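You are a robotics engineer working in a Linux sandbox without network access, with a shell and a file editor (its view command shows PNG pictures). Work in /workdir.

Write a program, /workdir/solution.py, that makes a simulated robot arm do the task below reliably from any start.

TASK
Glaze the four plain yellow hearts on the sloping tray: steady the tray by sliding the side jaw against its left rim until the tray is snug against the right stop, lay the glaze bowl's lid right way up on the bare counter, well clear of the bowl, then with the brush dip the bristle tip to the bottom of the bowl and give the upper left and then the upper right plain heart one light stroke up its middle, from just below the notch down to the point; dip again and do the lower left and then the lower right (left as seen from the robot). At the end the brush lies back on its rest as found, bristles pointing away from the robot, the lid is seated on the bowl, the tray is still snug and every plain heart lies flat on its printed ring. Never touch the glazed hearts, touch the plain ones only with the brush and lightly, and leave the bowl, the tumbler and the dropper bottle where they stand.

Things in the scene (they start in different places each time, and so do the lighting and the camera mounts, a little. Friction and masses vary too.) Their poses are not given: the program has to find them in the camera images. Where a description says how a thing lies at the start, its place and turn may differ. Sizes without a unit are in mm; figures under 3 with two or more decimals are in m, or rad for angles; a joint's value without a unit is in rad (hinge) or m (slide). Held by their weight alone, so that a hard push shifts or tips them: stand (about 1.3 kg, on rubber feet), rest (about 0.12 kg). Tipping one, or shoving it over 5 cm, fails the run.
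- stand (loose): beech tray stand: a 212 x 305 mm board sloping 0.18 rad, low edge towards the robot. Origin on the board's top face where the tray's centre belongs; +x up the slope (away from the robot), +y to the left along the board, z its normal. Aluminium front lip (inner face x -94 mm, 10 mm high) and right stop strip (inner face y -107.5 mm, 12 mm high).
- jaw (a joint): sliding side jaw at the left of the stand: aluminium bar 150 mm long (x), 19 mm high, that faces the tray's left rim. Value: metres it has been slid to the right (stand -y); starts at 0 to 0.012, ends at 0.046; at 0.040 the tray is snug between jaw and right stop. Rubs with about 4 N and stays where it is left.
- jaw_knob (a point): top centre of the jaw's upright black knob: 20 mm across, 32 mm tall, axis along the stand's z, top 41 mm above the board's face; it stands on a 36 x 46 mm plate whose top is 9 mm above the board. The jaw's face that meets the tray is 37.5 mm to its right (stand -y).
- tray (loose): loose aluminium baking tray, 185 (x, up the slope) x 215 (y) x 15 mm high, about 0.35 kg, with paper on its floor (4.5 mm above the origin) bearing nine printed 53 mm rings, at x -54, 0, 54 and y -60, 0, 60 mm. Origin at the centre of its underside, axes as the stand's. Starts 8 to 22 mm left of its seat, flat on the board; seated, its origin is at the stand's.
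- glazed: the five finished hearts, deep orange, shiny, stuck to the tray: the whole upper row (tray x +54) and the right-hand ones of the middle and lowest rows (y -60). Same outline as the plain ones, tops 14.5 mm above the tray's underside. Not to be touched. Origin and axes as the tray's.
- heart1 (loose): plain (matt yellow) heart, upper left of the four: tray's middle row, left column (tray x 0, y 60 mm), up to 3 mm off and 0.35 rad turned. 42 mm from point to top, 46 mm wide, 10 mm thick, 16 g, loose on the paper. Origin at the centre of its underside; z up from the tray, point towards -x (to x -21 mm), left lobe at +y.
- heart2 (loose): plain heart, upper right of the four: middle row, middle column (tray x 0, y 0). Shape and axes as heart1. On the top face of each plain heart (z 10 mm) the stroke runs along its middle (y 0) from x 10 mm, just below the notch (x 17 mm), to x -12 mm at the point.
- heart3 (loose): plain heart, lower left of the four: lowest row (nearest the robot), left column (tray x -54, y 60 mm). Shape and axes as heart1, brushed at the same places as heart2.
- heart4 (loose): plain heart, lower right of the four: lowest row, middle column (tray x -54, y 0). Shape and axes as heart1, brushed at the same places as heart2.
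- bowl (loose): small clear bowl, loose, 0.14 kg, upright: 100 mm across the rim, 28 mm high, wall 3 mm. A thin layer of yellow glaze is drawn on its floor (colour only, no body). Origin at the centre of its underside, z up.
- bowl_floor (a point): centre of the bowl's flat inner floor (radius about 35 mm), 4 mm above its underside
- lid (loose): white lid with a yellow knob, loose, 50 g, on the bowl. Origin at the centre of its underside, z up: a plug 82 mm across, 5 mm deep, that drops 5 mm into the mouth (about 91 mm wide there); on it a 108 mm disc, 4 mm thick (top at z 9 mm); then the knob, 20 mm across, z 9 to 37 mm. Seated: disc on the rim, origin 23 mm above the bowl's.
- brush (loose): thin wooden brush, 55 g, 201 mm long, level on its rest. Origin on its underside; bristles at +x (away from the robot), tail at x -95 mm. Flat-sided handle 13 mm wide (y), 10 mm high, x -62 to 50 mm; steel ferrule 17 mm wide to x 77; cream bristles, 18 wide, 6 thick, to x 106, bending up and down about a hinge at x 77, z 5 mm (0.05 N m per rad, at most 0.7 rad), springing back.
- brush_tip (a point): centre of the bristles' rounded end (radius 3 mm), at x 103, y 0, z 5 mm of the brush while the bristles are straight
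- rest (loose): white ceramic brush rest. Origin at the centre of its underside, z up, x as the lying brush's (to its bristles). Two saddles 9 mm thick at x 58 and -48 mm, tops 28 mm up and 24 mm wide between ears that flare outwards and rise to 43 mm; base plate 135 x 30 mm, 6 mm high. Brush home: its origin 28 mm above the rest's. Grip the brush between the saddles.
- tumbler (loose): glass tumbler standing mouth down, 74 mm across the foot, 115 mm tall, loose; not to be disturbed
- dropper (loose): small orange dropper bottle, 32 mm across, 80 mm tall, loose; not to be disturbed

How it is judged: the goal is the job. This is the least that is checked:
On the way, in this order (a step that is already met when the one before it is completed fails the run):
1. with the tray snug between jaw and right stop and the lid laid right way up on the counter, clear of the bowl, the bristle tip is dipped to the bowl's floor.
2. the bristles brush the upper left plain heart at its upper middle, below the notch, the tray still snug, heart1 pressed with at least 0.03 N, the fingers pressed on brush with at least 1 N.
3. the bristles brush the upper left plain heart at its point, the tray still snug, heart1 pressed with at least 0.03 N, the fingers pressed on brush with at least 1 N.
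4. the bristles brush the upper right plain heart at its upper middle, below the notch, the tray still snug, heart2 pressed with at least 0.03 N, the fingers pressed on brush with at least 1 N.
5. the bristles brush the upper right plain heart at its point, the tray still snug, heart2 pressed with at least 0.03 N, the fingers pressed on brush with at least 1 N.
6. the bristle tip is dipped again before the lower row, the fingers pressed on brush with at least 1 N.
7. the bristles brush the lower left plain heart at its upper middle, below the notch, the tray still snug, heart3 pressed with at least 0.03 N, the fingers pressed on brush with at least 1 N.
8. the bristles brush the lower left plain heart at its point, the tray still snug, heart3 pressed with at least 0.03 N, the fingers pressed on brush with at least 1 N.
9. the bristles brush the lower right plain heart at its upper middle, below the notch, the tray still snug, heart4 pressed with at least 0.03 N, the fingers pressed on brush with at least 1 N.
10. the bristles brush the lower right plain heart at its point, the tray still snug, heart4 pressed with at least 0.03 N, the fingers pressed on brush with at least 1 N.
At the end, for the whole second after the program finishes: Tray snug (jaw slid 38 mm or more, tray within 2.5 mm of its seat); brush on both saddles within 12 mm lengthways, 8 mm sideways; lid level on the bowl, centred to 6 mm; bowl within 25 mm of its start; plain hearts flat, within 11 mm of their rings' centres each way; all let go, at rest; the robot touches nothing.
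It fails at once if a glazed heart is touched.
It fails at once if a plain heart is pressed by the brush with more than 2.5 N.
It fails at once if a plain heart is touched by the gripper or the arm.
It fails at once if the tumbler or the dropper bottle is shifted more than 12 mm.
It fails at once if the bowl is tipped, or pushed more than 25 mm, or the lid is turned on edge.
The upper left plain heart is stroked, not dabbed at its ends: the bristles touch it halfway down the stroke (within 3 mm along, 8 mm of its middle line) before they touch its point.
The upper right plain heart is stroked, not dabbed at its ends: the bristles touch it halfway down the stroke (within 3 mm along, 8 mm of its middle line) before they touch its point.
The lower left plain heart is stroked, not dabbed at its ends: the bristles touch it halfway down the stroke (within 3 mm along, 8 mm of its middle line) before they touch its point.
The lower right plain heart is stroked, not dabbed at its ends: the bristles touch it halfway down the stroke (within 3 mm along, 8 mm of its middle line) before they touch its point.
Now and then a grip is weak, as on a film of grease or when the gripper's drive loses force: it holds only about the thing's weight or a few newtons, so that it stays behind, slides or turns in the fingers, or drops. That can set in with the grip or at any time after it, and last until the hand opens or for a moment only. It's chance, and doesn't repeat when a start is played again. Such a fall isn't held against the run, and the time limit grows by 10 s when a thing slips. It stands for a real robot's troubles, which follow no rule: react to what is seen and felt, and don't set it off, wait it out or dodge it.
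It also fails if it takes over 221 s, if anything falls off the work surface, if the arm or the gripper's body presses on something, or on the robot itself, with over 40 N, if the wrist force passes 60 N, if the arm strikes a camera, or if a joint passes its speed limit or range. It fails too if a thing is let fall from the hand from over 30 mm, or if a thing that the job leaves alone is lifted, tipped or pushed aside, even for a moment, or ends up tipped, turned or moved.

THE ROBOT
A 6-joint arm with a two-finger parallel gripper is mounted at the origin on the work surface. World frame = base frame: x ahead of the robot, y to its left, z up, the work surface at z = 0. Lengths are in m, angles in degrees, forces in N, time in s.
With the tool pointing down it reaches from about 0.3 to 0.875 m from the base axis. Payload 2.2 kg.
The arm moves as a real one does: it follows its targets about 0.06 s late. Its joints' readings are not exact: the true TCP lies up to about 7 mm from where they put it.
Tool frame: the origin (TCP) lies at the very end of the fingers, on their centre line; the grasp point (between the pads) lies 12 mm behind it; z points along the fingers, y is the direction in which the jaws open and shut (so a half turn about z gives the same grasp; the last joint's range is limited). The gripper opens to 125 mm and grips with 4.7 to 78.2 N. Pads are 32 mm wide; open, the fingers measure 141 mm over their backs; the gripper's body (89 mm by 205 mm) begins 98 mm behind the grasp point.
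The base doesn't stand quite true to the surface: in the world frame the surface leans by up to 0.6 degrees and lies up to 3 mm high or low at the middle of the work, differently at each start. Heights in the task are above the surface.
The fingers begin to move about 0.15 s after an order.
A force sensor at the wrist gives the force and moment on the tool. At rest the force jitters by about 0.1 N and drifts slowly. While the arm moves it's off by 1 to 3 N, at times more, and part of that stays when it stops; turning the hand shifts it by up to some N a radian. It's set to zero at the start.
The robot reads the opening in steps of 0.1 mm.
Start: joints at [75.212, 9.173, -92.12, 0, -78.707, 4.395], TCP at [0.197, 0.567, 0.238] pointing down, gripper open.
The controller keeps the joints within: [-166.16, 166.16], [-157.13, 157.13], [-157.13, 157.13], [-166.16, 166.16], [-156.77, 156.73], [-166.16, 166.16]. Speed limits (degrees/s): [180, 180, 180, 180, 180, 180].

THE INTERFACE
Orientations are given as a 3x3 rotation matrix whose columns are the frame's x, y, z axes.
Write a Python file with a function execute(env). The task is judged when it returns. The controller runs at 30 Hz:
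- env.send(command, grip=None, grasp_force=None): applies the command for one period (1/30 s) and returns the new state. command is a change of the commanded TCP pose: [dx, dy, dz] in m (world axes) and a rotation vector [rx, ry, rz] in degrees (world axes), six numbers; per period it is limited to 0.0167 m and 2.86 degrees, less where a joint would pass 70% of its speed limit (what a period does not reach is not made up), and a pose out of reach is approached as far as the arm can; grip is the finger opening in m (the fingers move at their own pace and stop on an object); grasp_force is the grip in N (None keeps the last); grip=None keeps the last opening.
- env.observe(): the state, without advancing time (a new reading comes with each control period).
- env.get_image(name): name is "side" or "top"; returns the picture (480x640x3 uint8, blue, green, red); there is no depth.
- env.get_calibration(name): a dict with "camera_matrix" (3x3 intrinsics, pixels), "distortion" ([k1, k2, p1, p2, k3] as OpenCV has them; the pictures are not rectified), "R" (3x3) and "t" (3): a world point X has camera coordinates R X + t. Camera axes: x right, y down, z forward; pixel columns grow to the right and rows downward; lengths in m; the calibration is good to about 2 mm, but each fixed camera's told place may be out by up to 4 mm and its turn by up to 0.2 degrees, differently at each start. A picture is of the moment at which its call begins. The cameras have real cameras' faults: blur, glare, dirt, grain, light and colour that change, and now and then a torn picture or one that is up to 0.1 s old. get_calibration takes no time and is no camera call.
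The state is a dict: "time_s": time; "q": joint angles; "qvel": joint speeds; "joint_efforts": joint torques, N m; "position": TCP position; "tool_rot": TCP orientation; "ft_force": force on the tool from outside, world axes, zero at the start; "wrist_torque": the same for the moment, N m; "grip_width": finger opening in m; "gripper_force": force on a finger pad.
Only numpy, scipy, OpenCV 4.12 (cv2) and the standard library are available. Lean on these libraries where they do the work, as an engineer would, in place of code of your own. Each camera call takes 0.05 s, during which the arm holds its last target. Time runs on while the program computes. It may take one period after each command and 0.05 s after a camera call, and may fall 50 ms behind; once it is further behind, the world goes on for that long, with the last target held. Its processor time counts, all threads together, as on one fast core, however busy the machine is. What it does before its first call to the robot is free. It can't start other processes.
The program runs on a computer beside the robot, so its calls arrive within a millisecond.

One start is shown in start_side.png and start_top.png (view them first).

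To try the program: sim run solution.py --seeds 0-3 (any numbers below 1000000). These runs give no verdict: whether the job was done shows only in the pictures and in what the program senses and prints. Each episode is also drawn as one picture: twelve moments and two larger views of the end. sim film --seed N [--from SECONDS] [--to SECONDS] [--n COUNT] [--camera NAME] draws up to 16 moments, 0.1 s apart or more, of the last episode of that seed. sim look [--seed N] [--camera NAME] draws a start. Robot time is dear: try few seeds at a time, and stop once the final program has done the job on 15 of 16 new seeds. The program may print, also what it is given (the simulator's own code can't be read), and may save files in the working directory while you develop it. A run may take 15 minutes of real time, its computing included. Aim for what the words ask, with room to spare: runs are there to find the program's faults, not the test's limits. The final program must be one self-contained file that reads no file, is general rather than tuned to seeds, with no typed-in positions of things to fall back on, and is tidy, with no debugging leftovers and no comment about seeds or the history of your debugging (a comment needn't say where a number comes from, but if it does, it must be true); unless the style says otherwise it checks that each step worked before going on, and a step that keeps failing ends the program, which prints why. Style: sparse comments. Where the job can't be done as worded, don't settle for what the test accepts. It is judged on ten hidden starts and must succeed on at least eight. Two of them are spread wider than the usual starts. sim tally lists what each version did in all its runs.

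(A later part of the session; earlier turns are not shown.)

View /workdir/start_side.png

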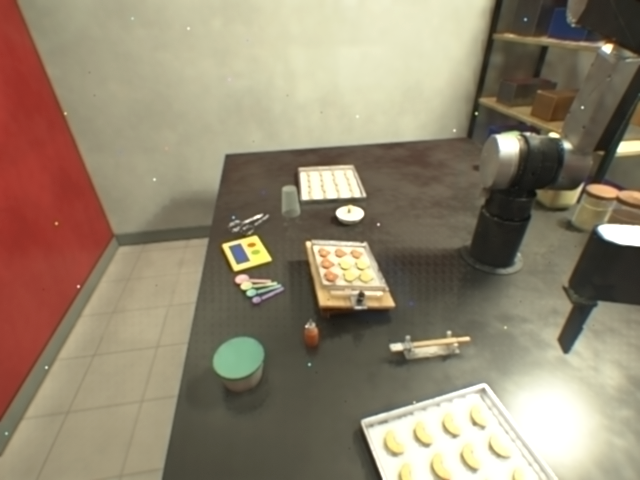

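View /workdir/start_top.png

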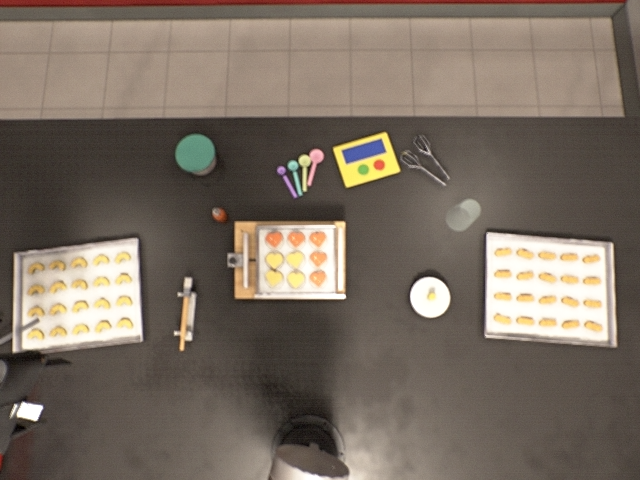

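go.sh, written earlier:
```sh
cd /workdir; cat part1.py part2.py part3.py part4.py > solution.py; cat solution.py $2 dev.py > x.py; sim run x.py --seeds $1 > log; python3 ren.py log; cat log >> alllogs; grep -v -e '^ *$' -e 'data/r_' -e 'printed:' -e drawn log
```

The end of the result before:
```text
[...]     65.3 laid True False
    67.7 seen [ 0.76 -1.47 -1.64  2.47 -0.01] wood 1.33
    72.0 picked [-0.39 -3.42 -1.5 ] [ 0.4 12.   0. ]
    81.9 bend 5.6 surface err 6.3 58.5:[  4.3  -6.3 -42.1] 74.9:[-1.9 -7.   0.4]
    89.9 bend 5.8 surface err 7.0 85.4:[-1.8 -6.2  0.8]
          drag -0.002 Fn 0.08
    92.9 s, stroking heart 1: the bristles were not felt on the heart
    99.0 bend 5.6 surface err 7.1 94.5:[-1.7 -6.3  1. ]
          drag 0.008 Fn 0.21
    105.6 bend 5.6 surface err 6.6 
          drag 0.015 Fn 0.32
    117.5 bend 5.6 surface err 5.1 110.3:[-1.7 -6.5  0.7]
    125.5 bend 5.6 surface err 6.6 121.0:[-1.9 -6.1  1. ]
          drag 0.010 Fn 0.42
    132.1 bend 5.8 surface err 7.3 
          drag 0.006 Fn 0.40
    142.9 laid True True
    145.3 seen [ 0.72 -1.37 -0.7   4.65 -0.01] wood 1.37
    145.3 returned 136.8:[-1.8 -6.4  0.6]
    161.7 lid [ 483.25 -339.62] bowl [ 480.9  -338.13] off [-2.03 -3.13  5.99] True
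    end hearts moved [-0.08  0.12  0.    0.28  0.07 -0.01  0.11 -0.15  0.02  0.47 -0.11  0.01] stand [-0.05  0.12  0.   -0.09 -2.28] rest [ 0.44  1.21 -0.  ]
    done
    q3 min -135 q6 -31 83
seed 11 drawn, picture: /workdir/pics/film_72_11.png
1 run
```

```bash
cd /workdir; cat > t15.py <<'E'
import pickle,numpy as np
from plot import plot
rows=[]
for n,t0 in((8,109),(8,101.8),(11,89.9),(11,99),(18,115.3)):
    L=pickle.load(open(f'data/run{n}.pkl','rb'))['L']
    S=[s for s in L if t0-2.6<s['time_s']][:175];g=lambda k:np.array([s[k] for s in S]);p=g('position')*1e3
    rows+=[('F',np.clip(g('ft_force')-g('ft_force')[10:25].mean(0),-.6,1)),('T',np.clip(g('wrist_torque')-g('wrist_torque')[10:25].mean(0),-.08,.08))]
plot('pics/a.png',np.arange(175)/30,rows,H=160)
E
python3 t15.py; cat > t16.py <<'E'
exec(open('t1.py').read())
o=[]
for i in range(44):
    j=Job(Env(i));j.survey();o.append(round(float(j.wood),1))
print(o)
E
python3 t16.py
```

View /workdir/pics/a.png

```text
[24.4, 11.3, 28.6, 24.8, 26.5, 13.2, 15.1, 26.4, 24.8, 2.9, 24.7, 12.2, 27.9, 8.2, 22.4, 24.2, 22.5, 20.6, 0.6, 23.0, 23.3, 27.3, 29.2, 25.3, 23.6, 26.7, 27.4, 27.7, 21.6, 31.3, 21.5, 21.2, 20.9, 25.3, 24.8, 26.4, 30.3, 4.5, 23.7, 23.8, 23.3, 24.7, 24.9, 25.2]
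```

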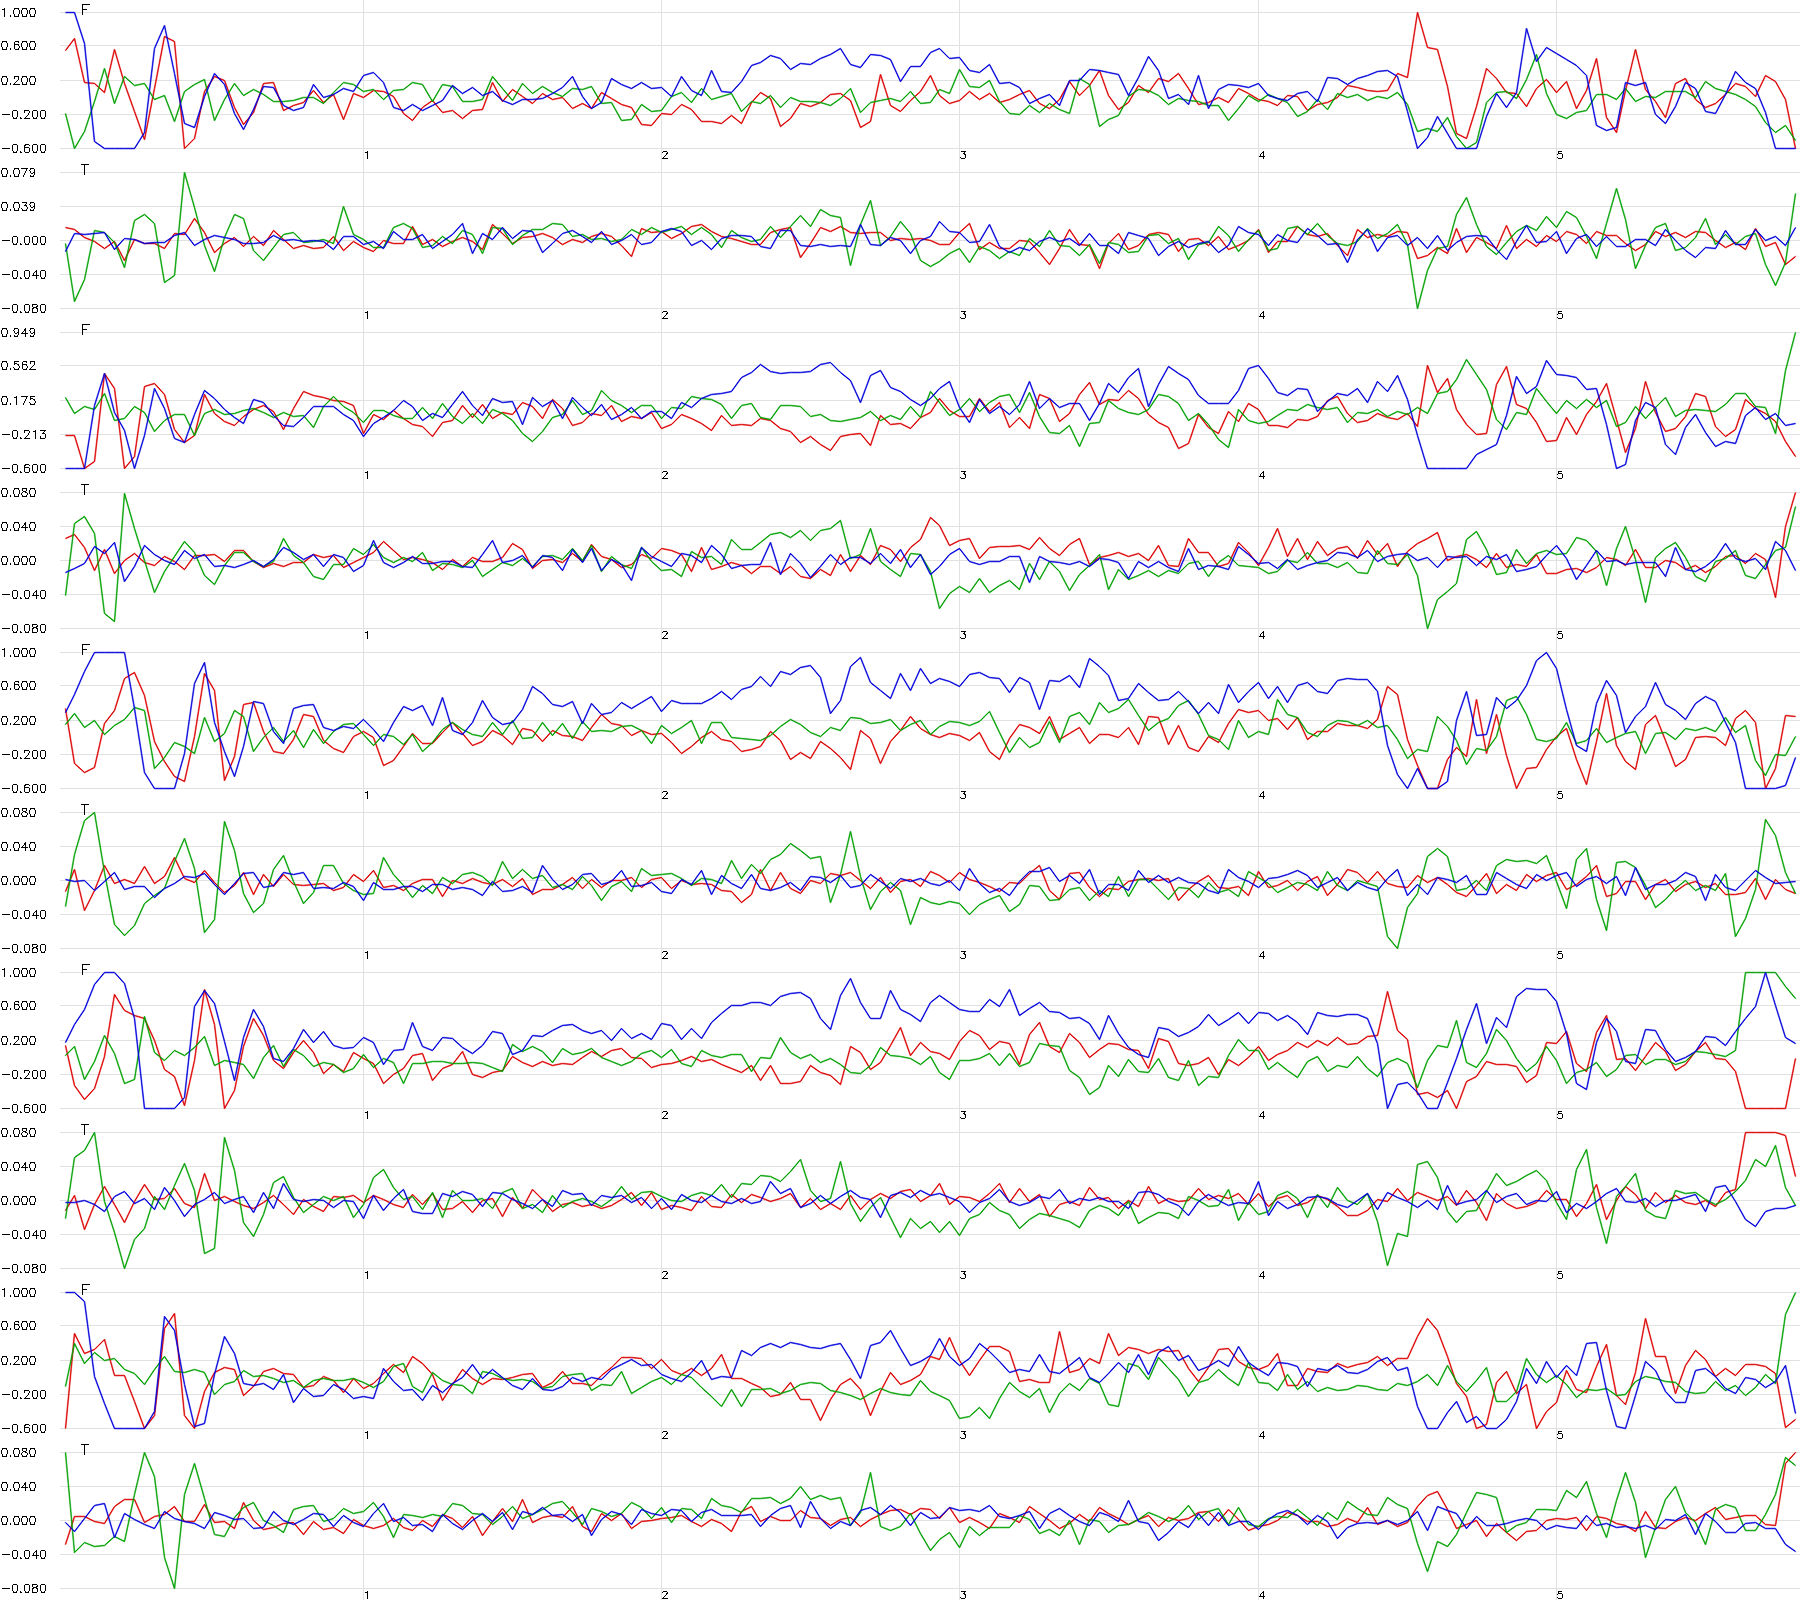

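```bash
cd /workdir; python3 - <<'E'
s=open('part2.py').read()
a=s.index("def wood_evidence");b=s.index("def about_grip")
s=s[:a]+'''def end_contrast(top, brush):
    """How much the tail and the bristles, which overhang the rest, stand out from the counter."""
    points = [[(x, y, 5) for x in (-89, -82, 88, 97)] for y in (-22, 0, 22)]
    uv = top.project(apply(brush, points)).astype(np.float32)
    right, middle, left = cv2.remap(top.image, uv, None, cv2.INTER_LINEAR)
    return norm(middle - (left + right) / 2, axis=1).mean()


'''+s[b:]
a=s.index("def fit_tray");b=s.index("def side_shift")
s=s[:a]+'''def fit_hearts(top, tray, hearts):
    """x, y and turn of each plain heart, taken relative to the glazed ones because the light shifts all alike."""
    def around(frame, places, radius):
        return placed(frame, [("", prism(circle(*place[:2], radius), HEART_TOP)) for place in places])

    hearts = list(hearts)
    shift = fit([top], lambda *s: placed(tray @ pose(*s), tray_model(hearts)), (0, 0), (1, 1),
                lambda *s: around(tray @ pose(*s), GLAZED, 23), margin=1, by_warmth=True)
    seen = tray @ pose(*shift)
    for i in range(len(hearts)):
        hearts[i] = fit([top], lambda *heart: placed(seen, tray_model(hearts[:i] + [heart] + hearts[i + 1:])),
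                        hearts[i], (1, 1, 0.08), lambda *heart: around(seen, [heart], 24), margin=2, by_warmth=True)
    return np.array(hearts)


'''+s[b:]
open('part2.py','w').write(s)
s=open('part4.py').read()
s=s.replace("self.wood = wood_evidence(","self.contrast = end_contrast(").replace("if wood_evidence(self.top, lying(*seen)) < 0.4 * self.wood:","if end_contrast(self.top, lying(*seen)) < 0.4 * self.contrast:")
s=s.replace("self.tray = fit_tray(self.top, self.stand)","self.tray = stand_pose(*self.stand[:3])")
s=s.replace('''        stand = fit_stand(self.top, self.stand)
        hearts = fit_hearts(self.top, fit_tray(self.top, stand), self.hearts)
        if stand[3] - self.stand[3] > 2.5:''','''        hearts = fit_hearts(self.top, self.tray, self.hearts)
        if fit_stand(self.top, self.stand)[3] - self.stand[3] > 2.5:''')
s=s.replace('''        if 12 < self.lid_distance() < 110:
''','''        self.see_lid()
        if 12 < self.lid_distance() < 110:
''')
s=s.replace('''        self.brush_is_home = abs(local(self.home, contact @ self.hold)[2]) < 3
''','''        self.brush_is_home = not self.fallen and abs(local(self.home, contact @ self.hold)[2]) < 3
''').replace('''        self.brush_is_home = True
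        return None
''','''        if self.fallen:
            self.see_what_moved()
        self.brush_is_home, self.fallen = True, False
        return None

    def see_what_moved(self):
        """A falling brush may have knocked the hearts, the lid or the bowl."""
        self.hearts = fit_hearts(self.top, self.tray, self.hearts)
        self.bowl = fit_bowl(self.top, self.bowl)
        self.see_lid()
''').replace('''            print(f"fetching''','''            self.fallen = True
            print(f"fetching''').replace('''        self.brush_is_home = True
        self.gripped''','''        self.brush_is_home, self.fallen = True, False
        self.gripped''')
s=s.replace("STROKE_DEPTH = 5.0","STROKE_DEPTH = 6.5").replace("pose(9, 0, 3 + height","pose(8, 0, 3 + height").replace("28, 0.105, 0.5)","29, 0.105, 0.6)")
s=s.replace('''        # Bent, the bristles reach 3 mm further: their tip runs from x 12 to -16 on the heart.
        felt = arm.shift(-28 * along, speed=28.0)
        arm.wait(0.15)
        arm.shift(32 * normal, speed=80.0)
        arm.wait(0.3)
        load = felt[len(felt) * 3 // 5:].mean(0) - arm.wait(0.3)
        if load[:3] @ normal + 10 * abs(load[3:] @ across) < 0.2:
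''','''        # Bent, the bristles reach 4 mm further: their tip runs from x 12 to -16 on the heart.
        felt = arm.shift(-28 * along - normal, speed=28.0)
        arm.wait(0.15)
        arm.shift(34 * normal, speed=80.0)
        arm.wait(0.3)
        load = felt[len(felt) * 3 // 5:].mean(0) - (free + arm.wait(0.3)) / 2
        if load[:3] @ normal + 10 * abs(load[3:] @ across) < 0.2:
''').replace('''        depth = arm.bend_bristles(-normal,''','''        arm.wait(0.25)
        free = arm.wait(0.2)
        depth = arm.bend_bristles(-normal,''').replace('''        depth = None if blocked''','''        arm.wait(0.3)
        depth = None if blocked''')
open('part4.py','w').write(s)
s=open('part3.py').read()
s=s.replace('''        self.wait(0.3)
        start, travel, push''','''        start, travel, push''')
open('part3.py','w').write(s)
s=open('dev.py').read()
s=s.replace("'wood %.2f'%(r/_G['j'].wood)","'contrast %.2f'%(r/_G['j'].contrast)").replace("wood_evidence","end_contrast").replace("'tray',local(stand_pose(*j.stand[:3]),j.tray),","")
s=s.replace("mean(0)-r;","mean(0)-(r+l['free'])/2;")
open('dev.py','w').write(s)
E
cat > t17.py <<'E'
exec(open('t1.py').read())
for i in (18,10,11,8):
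    o=[]
    for s,top,side in load(i):
        if s['tag']!='look':continue
        if not o: r=find_rest(top,side,Plan.distance((430,350))<150)
        ly=lambda x,y,a,b,c:pose(x,y,28,r[2])@pose(a,b,0,c)
        v=fit([top],lambda x,y,*q:placed(pose(x,y,0,r[2]),REST)+placed(ly(x,y,*q),BRUSH),(*r[:2],0,0,0),(1,1,1,1,.01),rounds=4);o.append((round(s['t']),round(float(end_contrast(top,ly(*v))))))
    print(i,o)
E
python3 t17.py; python3 - <<'E'
exec(open('/workdir/t1.py').read())
import pickle
for n,t0 in((8,109),(11,89.9),(18,115.3)):
    L=pickle.load(open(f'/workdir/data/run{n}.pkl','rb'))['L'];P=np.array([s['position']*1e3 for s in L if t0<s['time_s']<t0+2]);d=P-P[0]
    print((d[::5,2]*np.cos(.18)-np.sin(.18)*d[::5,0]).round(1))
E
bash go.sh 12,14,18,37
```

```text
18 [(0, 220), (27, 207), (47, 208), (68, 5), (89, 205), (167, 206), (167, 205), (185, 205), (206, 207), (222, 206)]
10 [(0, 262), (27, 244), (47, 244), (80, 3), (157, 227), (173, 229)]
11 [(0, 197), (28, 188), (48, 187), (68, 187), (145, 182), (162, 180)]
8 [(0, 242), (27, 242), (47, 241), (131, 241), (148, 240)]
[ 0.  -0.   0.1  0.4  0.7  0.7  0.7  0.7  0.7  0.7  0.7  0.7]
[ 0.  -0.   0.2  0.4  0.6  0.6  0.7  0.7  0.8  0.8  0.7  0.7]
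[ 0.  -0.   0.2  0.7  0.9  1.   1.   1.   1.   1.   1.   1. ]
seed 12: ran (144.91 s, 3.29 s of it while the program computed)
  peaks (forces smoothed over 0.04 s; joint_speed as a share of its limit): {'wrist_N': 24.25, 'joint_speed': 0.49}
    0.0 stand [550.88  24.93  -0.13  24.04   3.85] lid [ 583.63 -276.5 ] rest [456.54 387.34  -0.34] place [ 417. -276.]
    19.9 stopped True
    27.3 stand [550.33  24.87  -0.13   4.91  37.21] off [ 4.73 -3.56  3.74] hearts [ 1.86 -2.8  -0.37 -3.21  1.4   0.01  2.23 -2.36  0.16  1.98  3.39 -0.29]
    47.0 lid [ 417.39 -275.69] bowl [ 583.63 -276.5 ] off [ 4.8  -3.43  1.69] True
    view [-185.   60.  111.]
    57.4 picked [6.69 1.95 6.47] [ 0.4 12. ]
    67.6 bend 6.0 surface err 3.9 60.3:[1.3 2.4 0.1]
    76.2 bend 6.9 surface err 3.5 70.9:[1.2 2.7 0.1]
          drag 0.018 Fn 0.70
    83.6 bend 6.9 surface err 4.9 
          drag 0.023 Fn 0.65
    95.4 bend 6.0 surface err 4.1 88.1:[1.7 2.6 0.2]
    103.6 bend 7.1 surface err 5.1 98.7:[1.2 2.6 0.1]
          drag 0.019 Fn 0.61
    111.1 bend 6.9 surface err 5.1 
          drag 0.020 Fn 0.45
    122.3 laid True True
    125.3 seen [-0.42  1.04  2.    0.09 -0.01] contrast 1.04
    125.3 returned 116.1:[1.7 2.5 0.2]
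    125.3 lid [ 417.39 -275.7 ] bowl [ 583.38 -278.37] off [ 4.8  -3.43  1.69] True
    141.9 lid [ 584.01 -278.34] bowl [ 583.4  -278.37] off [ 4.8  -3.43  1.69] True
    end hearts moved [ 0.1  -0.04 -0.02  0.48 -0.05 -0.01  0.03 -0.08 -0.   -0.49  0.08 -0.04] stand [-0.05  0.02 -0.    0.42 -0.26] rest [ 0.05  0.97 -0.01]
    done
    q3 min -133 q6 -12 99
seed 14: ran (145.68 s, 3.47 s of it while the program computed)
  peaks (forces smoothed over 0.04 s; joint_speed as a share of its limit): {'wrist_N': 25.7, 'joint_speed': 0.42}
    0.0 stand [528.55   7.34   0.15  22.01  -3.78] lid [ 608.96 -199.29] rest [419.14 248.14   0.17] place [ 444. -216.]
    20.1 stopped True
    27.8 stand [527.65   6.9    0.14   3.44  32.24] off [ 0.83 -1.8   4.87] hearts [-0.15  0.34  0.12  0.71 -0.51 -0.22  0.38  1.63 -0.    1.91 -0.49  0.12]
    47.7 lid [ 440.61 -227.89] bowl [ 608.96 -199.29] off [ 0.99 -1.32  3.45] True
    view [-185.   60.  111.]
    57.4 picked [0.17 2.07 6.5 ] [ 0.4 12. ]
    68.0 bend 5.7 surface err -0.8 60.1:[ 1.1  1.6 -0.1]
    76.8 bend 6.7 surface err 1.4 71.4:[ 1.1  1.5 -0.2]
          drag 0.006 Fn 0.38
    84.4 bend 6.7 surface err 2.6 
          drag 0.008 Fn 0.26
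    96.8 bend 5.7 surface err -0.6 88.9:[ 1.1  1.2 -0.3]
    105.5 bend 6.9 surface err 1.4 100.2:[ 1.1  1.3 -0.4]
          drag 0.007 Fn 0.53
    113.4 bend 6.7 surface err 0.7 
          drag 0.006 Fn 0.53
    123.7 laid True True
    126.2 seen [ 1.14 -0.84 -2.75  2.62 -0.01] contrast 1.05
    126.2 returned 118.0:[ 1.1  1.6 -0.1]
    126.2 lid [ 440.6  -227.89] bowl [ 609.28 -199.07] off [ 0.99 -1.32  3.45] True
    142.6 lid [ 609.24 -199.03] bowl [ 609.29 -199.07] off [ 0.99 -1.32  3.45] True
    end hearts moved [-0.02 -0.08  0.01 -0.02 -0.1  -0.02 -0.   -0.17  0.01 -0.17 -0.16  0.  ] stand [-0.18 -0.03 -0.    0.06 -4.35] rest [ 0.31  0.52 -0.  ]
    done
    q3 min -143 q6 -15 58
seed 18: ran (148.08 s, 3.3 s of it while the program computed)
  peaks (forces smoothed over 0.04 s; joint_speed as a share of its limit): {'wrist_N': 24.33, 'joint_speed': 0.38}
    0.0 stand [605.54 -55.15  -0.17  17.97   1.86] lid [ 502.25 -321.52] rest [455.92 287.05   0.23] place [ 336. -321.]
    20.1 stopped True
    27.9 stand [605.93 -54.97  -0.17   2.8   39.94] off [ 3.83 -3.99  1.13] hearts [-4.37 -0.86  0.33  1.24  2.24  0.37  0.7  -1.29 -0.25  0.52  3.46  0.43]
    48.8 lid [ 342.85 -309.8 ] bowl [ 502.25 -321.52] off [ 4.36 -3.17  2.88] True
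    view [-185.  120.  111.]
    58.8 picked [2.37 2.26 3.38] [ 0.4 12. ]
    69.1 bend 6.0 surface err 1.1 61.5:[-7.1 -1.4  0.7]
    77.8 bend 7.0 surface err 3.1 72.4:[-7.2 -1.6  0.3]
          drag 0.014 Fn 0.50
    85.5 bend 7.0 surface err 1.7 
          drag 0.014 Fn 0.41
    97.8 bend 6.0 surface err 1.1 90.2:[-6.8 -1.2  0.4]
    106.7 bend 7.0 surface err 1.7 101.2:[-7.2 -1.6  0.3]
          drag 0.018 Fn 0.42
    115.1 bend 6.1 surface err 1.3 
          drag 0.013 Fn 0.66
    125.8 laid True True
    128.4 seen [ 0.67 -0.62 -0.65  1.92 -0.01] contrast 0.94
    128.4 returned 119.8:[-6.4 -1.   0.4]
    128.4 lid [ 342.92 -309.8 ] bowl [ 501.66 -322.37] off [ 4.36 -3.17  2.88] True
    145.2 lid [ 502.39 -324.01] bowl [ 501.66 -322.37] off [ 4.36 -3.17  2.88] True
    end hearts moved [-0.12  0.4  -0.03  0.02 -0.01  0.05  0.    0.36 -0.04 -0.08  0.66 -0.02] stand [ 0.03 -0.02  0.   -0.05 -0.06] rest [ 0.21  0.36 -0.01]
    done
    q3 min -136 q6 -20 53
seed 37: ran (143.94 s, 3.23 s of it while the program computed)
  peaks (forces smoothed over 0.04 s; joint_speed as a share of its limit): {'wrist_N': 25.82, 'joint_speed': 0.44}
    0.0 stand [537.52 -44.48   0.08  20.02   2.35] lid [ 564.39 -262.01] rest [361.76 373.26   0.05] place [ 399. -261.]
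    19.4 stopped True
    27.3 stand [537.08 -44.7    0.08  -1.29  41.2 ] off [ 4.57 -4.37  6.28] hearts [-3.8   0.18 -0.19 -3.24 -0.1  -0.16  0.76 -3.64 -0.16  0.22 -2.15  0.11]
    46.6 lid [ 399.75 -261.29] bowl [ 564.39 -262.01] off [ 4.5  -4.52  3.15] True
    view [-185.   60.  111.]
    56.5 picked [4.29 1.52 9.63] [ 0.4 12. ]
    67.1 bend 5.6 surface err 1.9 59.5:[-1.3 -0.3  0.2]
    75.5 bend 6.5 surface err 2.9 70.3:[-1.3 -0.5  0.4]
          drag 0.028 Fn 0.57
    82.8 bend 6.5 surface err 4.7 
          drag 0.025 Fn 0.47
    94.9 bend 5.6 surface err 1.2 87.2:[-1.3 -0.5  0.2]
    103.1 bend 6.5 surface err 4.0 98.2:[-1.3 -0.5  0.3]
          drag 0.034 Fn 0.37
    110.5 bend 6.5 surface err 3.3 
          drag 0.029 Fn 0.52
    121.8 laid True True
    124.3 seen [-1.82  1.58  2.1  -1.32 -0.02] contrast 1.01
    124.3 returned 115.5:[-1.4 -0.3  0.1]
    124.3 lid [ 399.77 -261.3 ] bowl [ 565.44 -263.55] off [ 4.5  -4.52  3.15] True
    141.0 lid [ 565.25 -264.37] bowl [ 565.45 -263.54] off [ 4.5  -4.52  3.15] True
    end hearts moved [ 0.16 -0.11 -0.    0.1  -0.03 -0.02 -0.02  0.04 -0.02 -0.18  0.2  -0.02] stand [ 0.   -0.04 -0.   -0.06 -0.03] rest [-0.8   1.02 -0.02]
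    done
    q3 min -135 q6 -22 88
4 run
```

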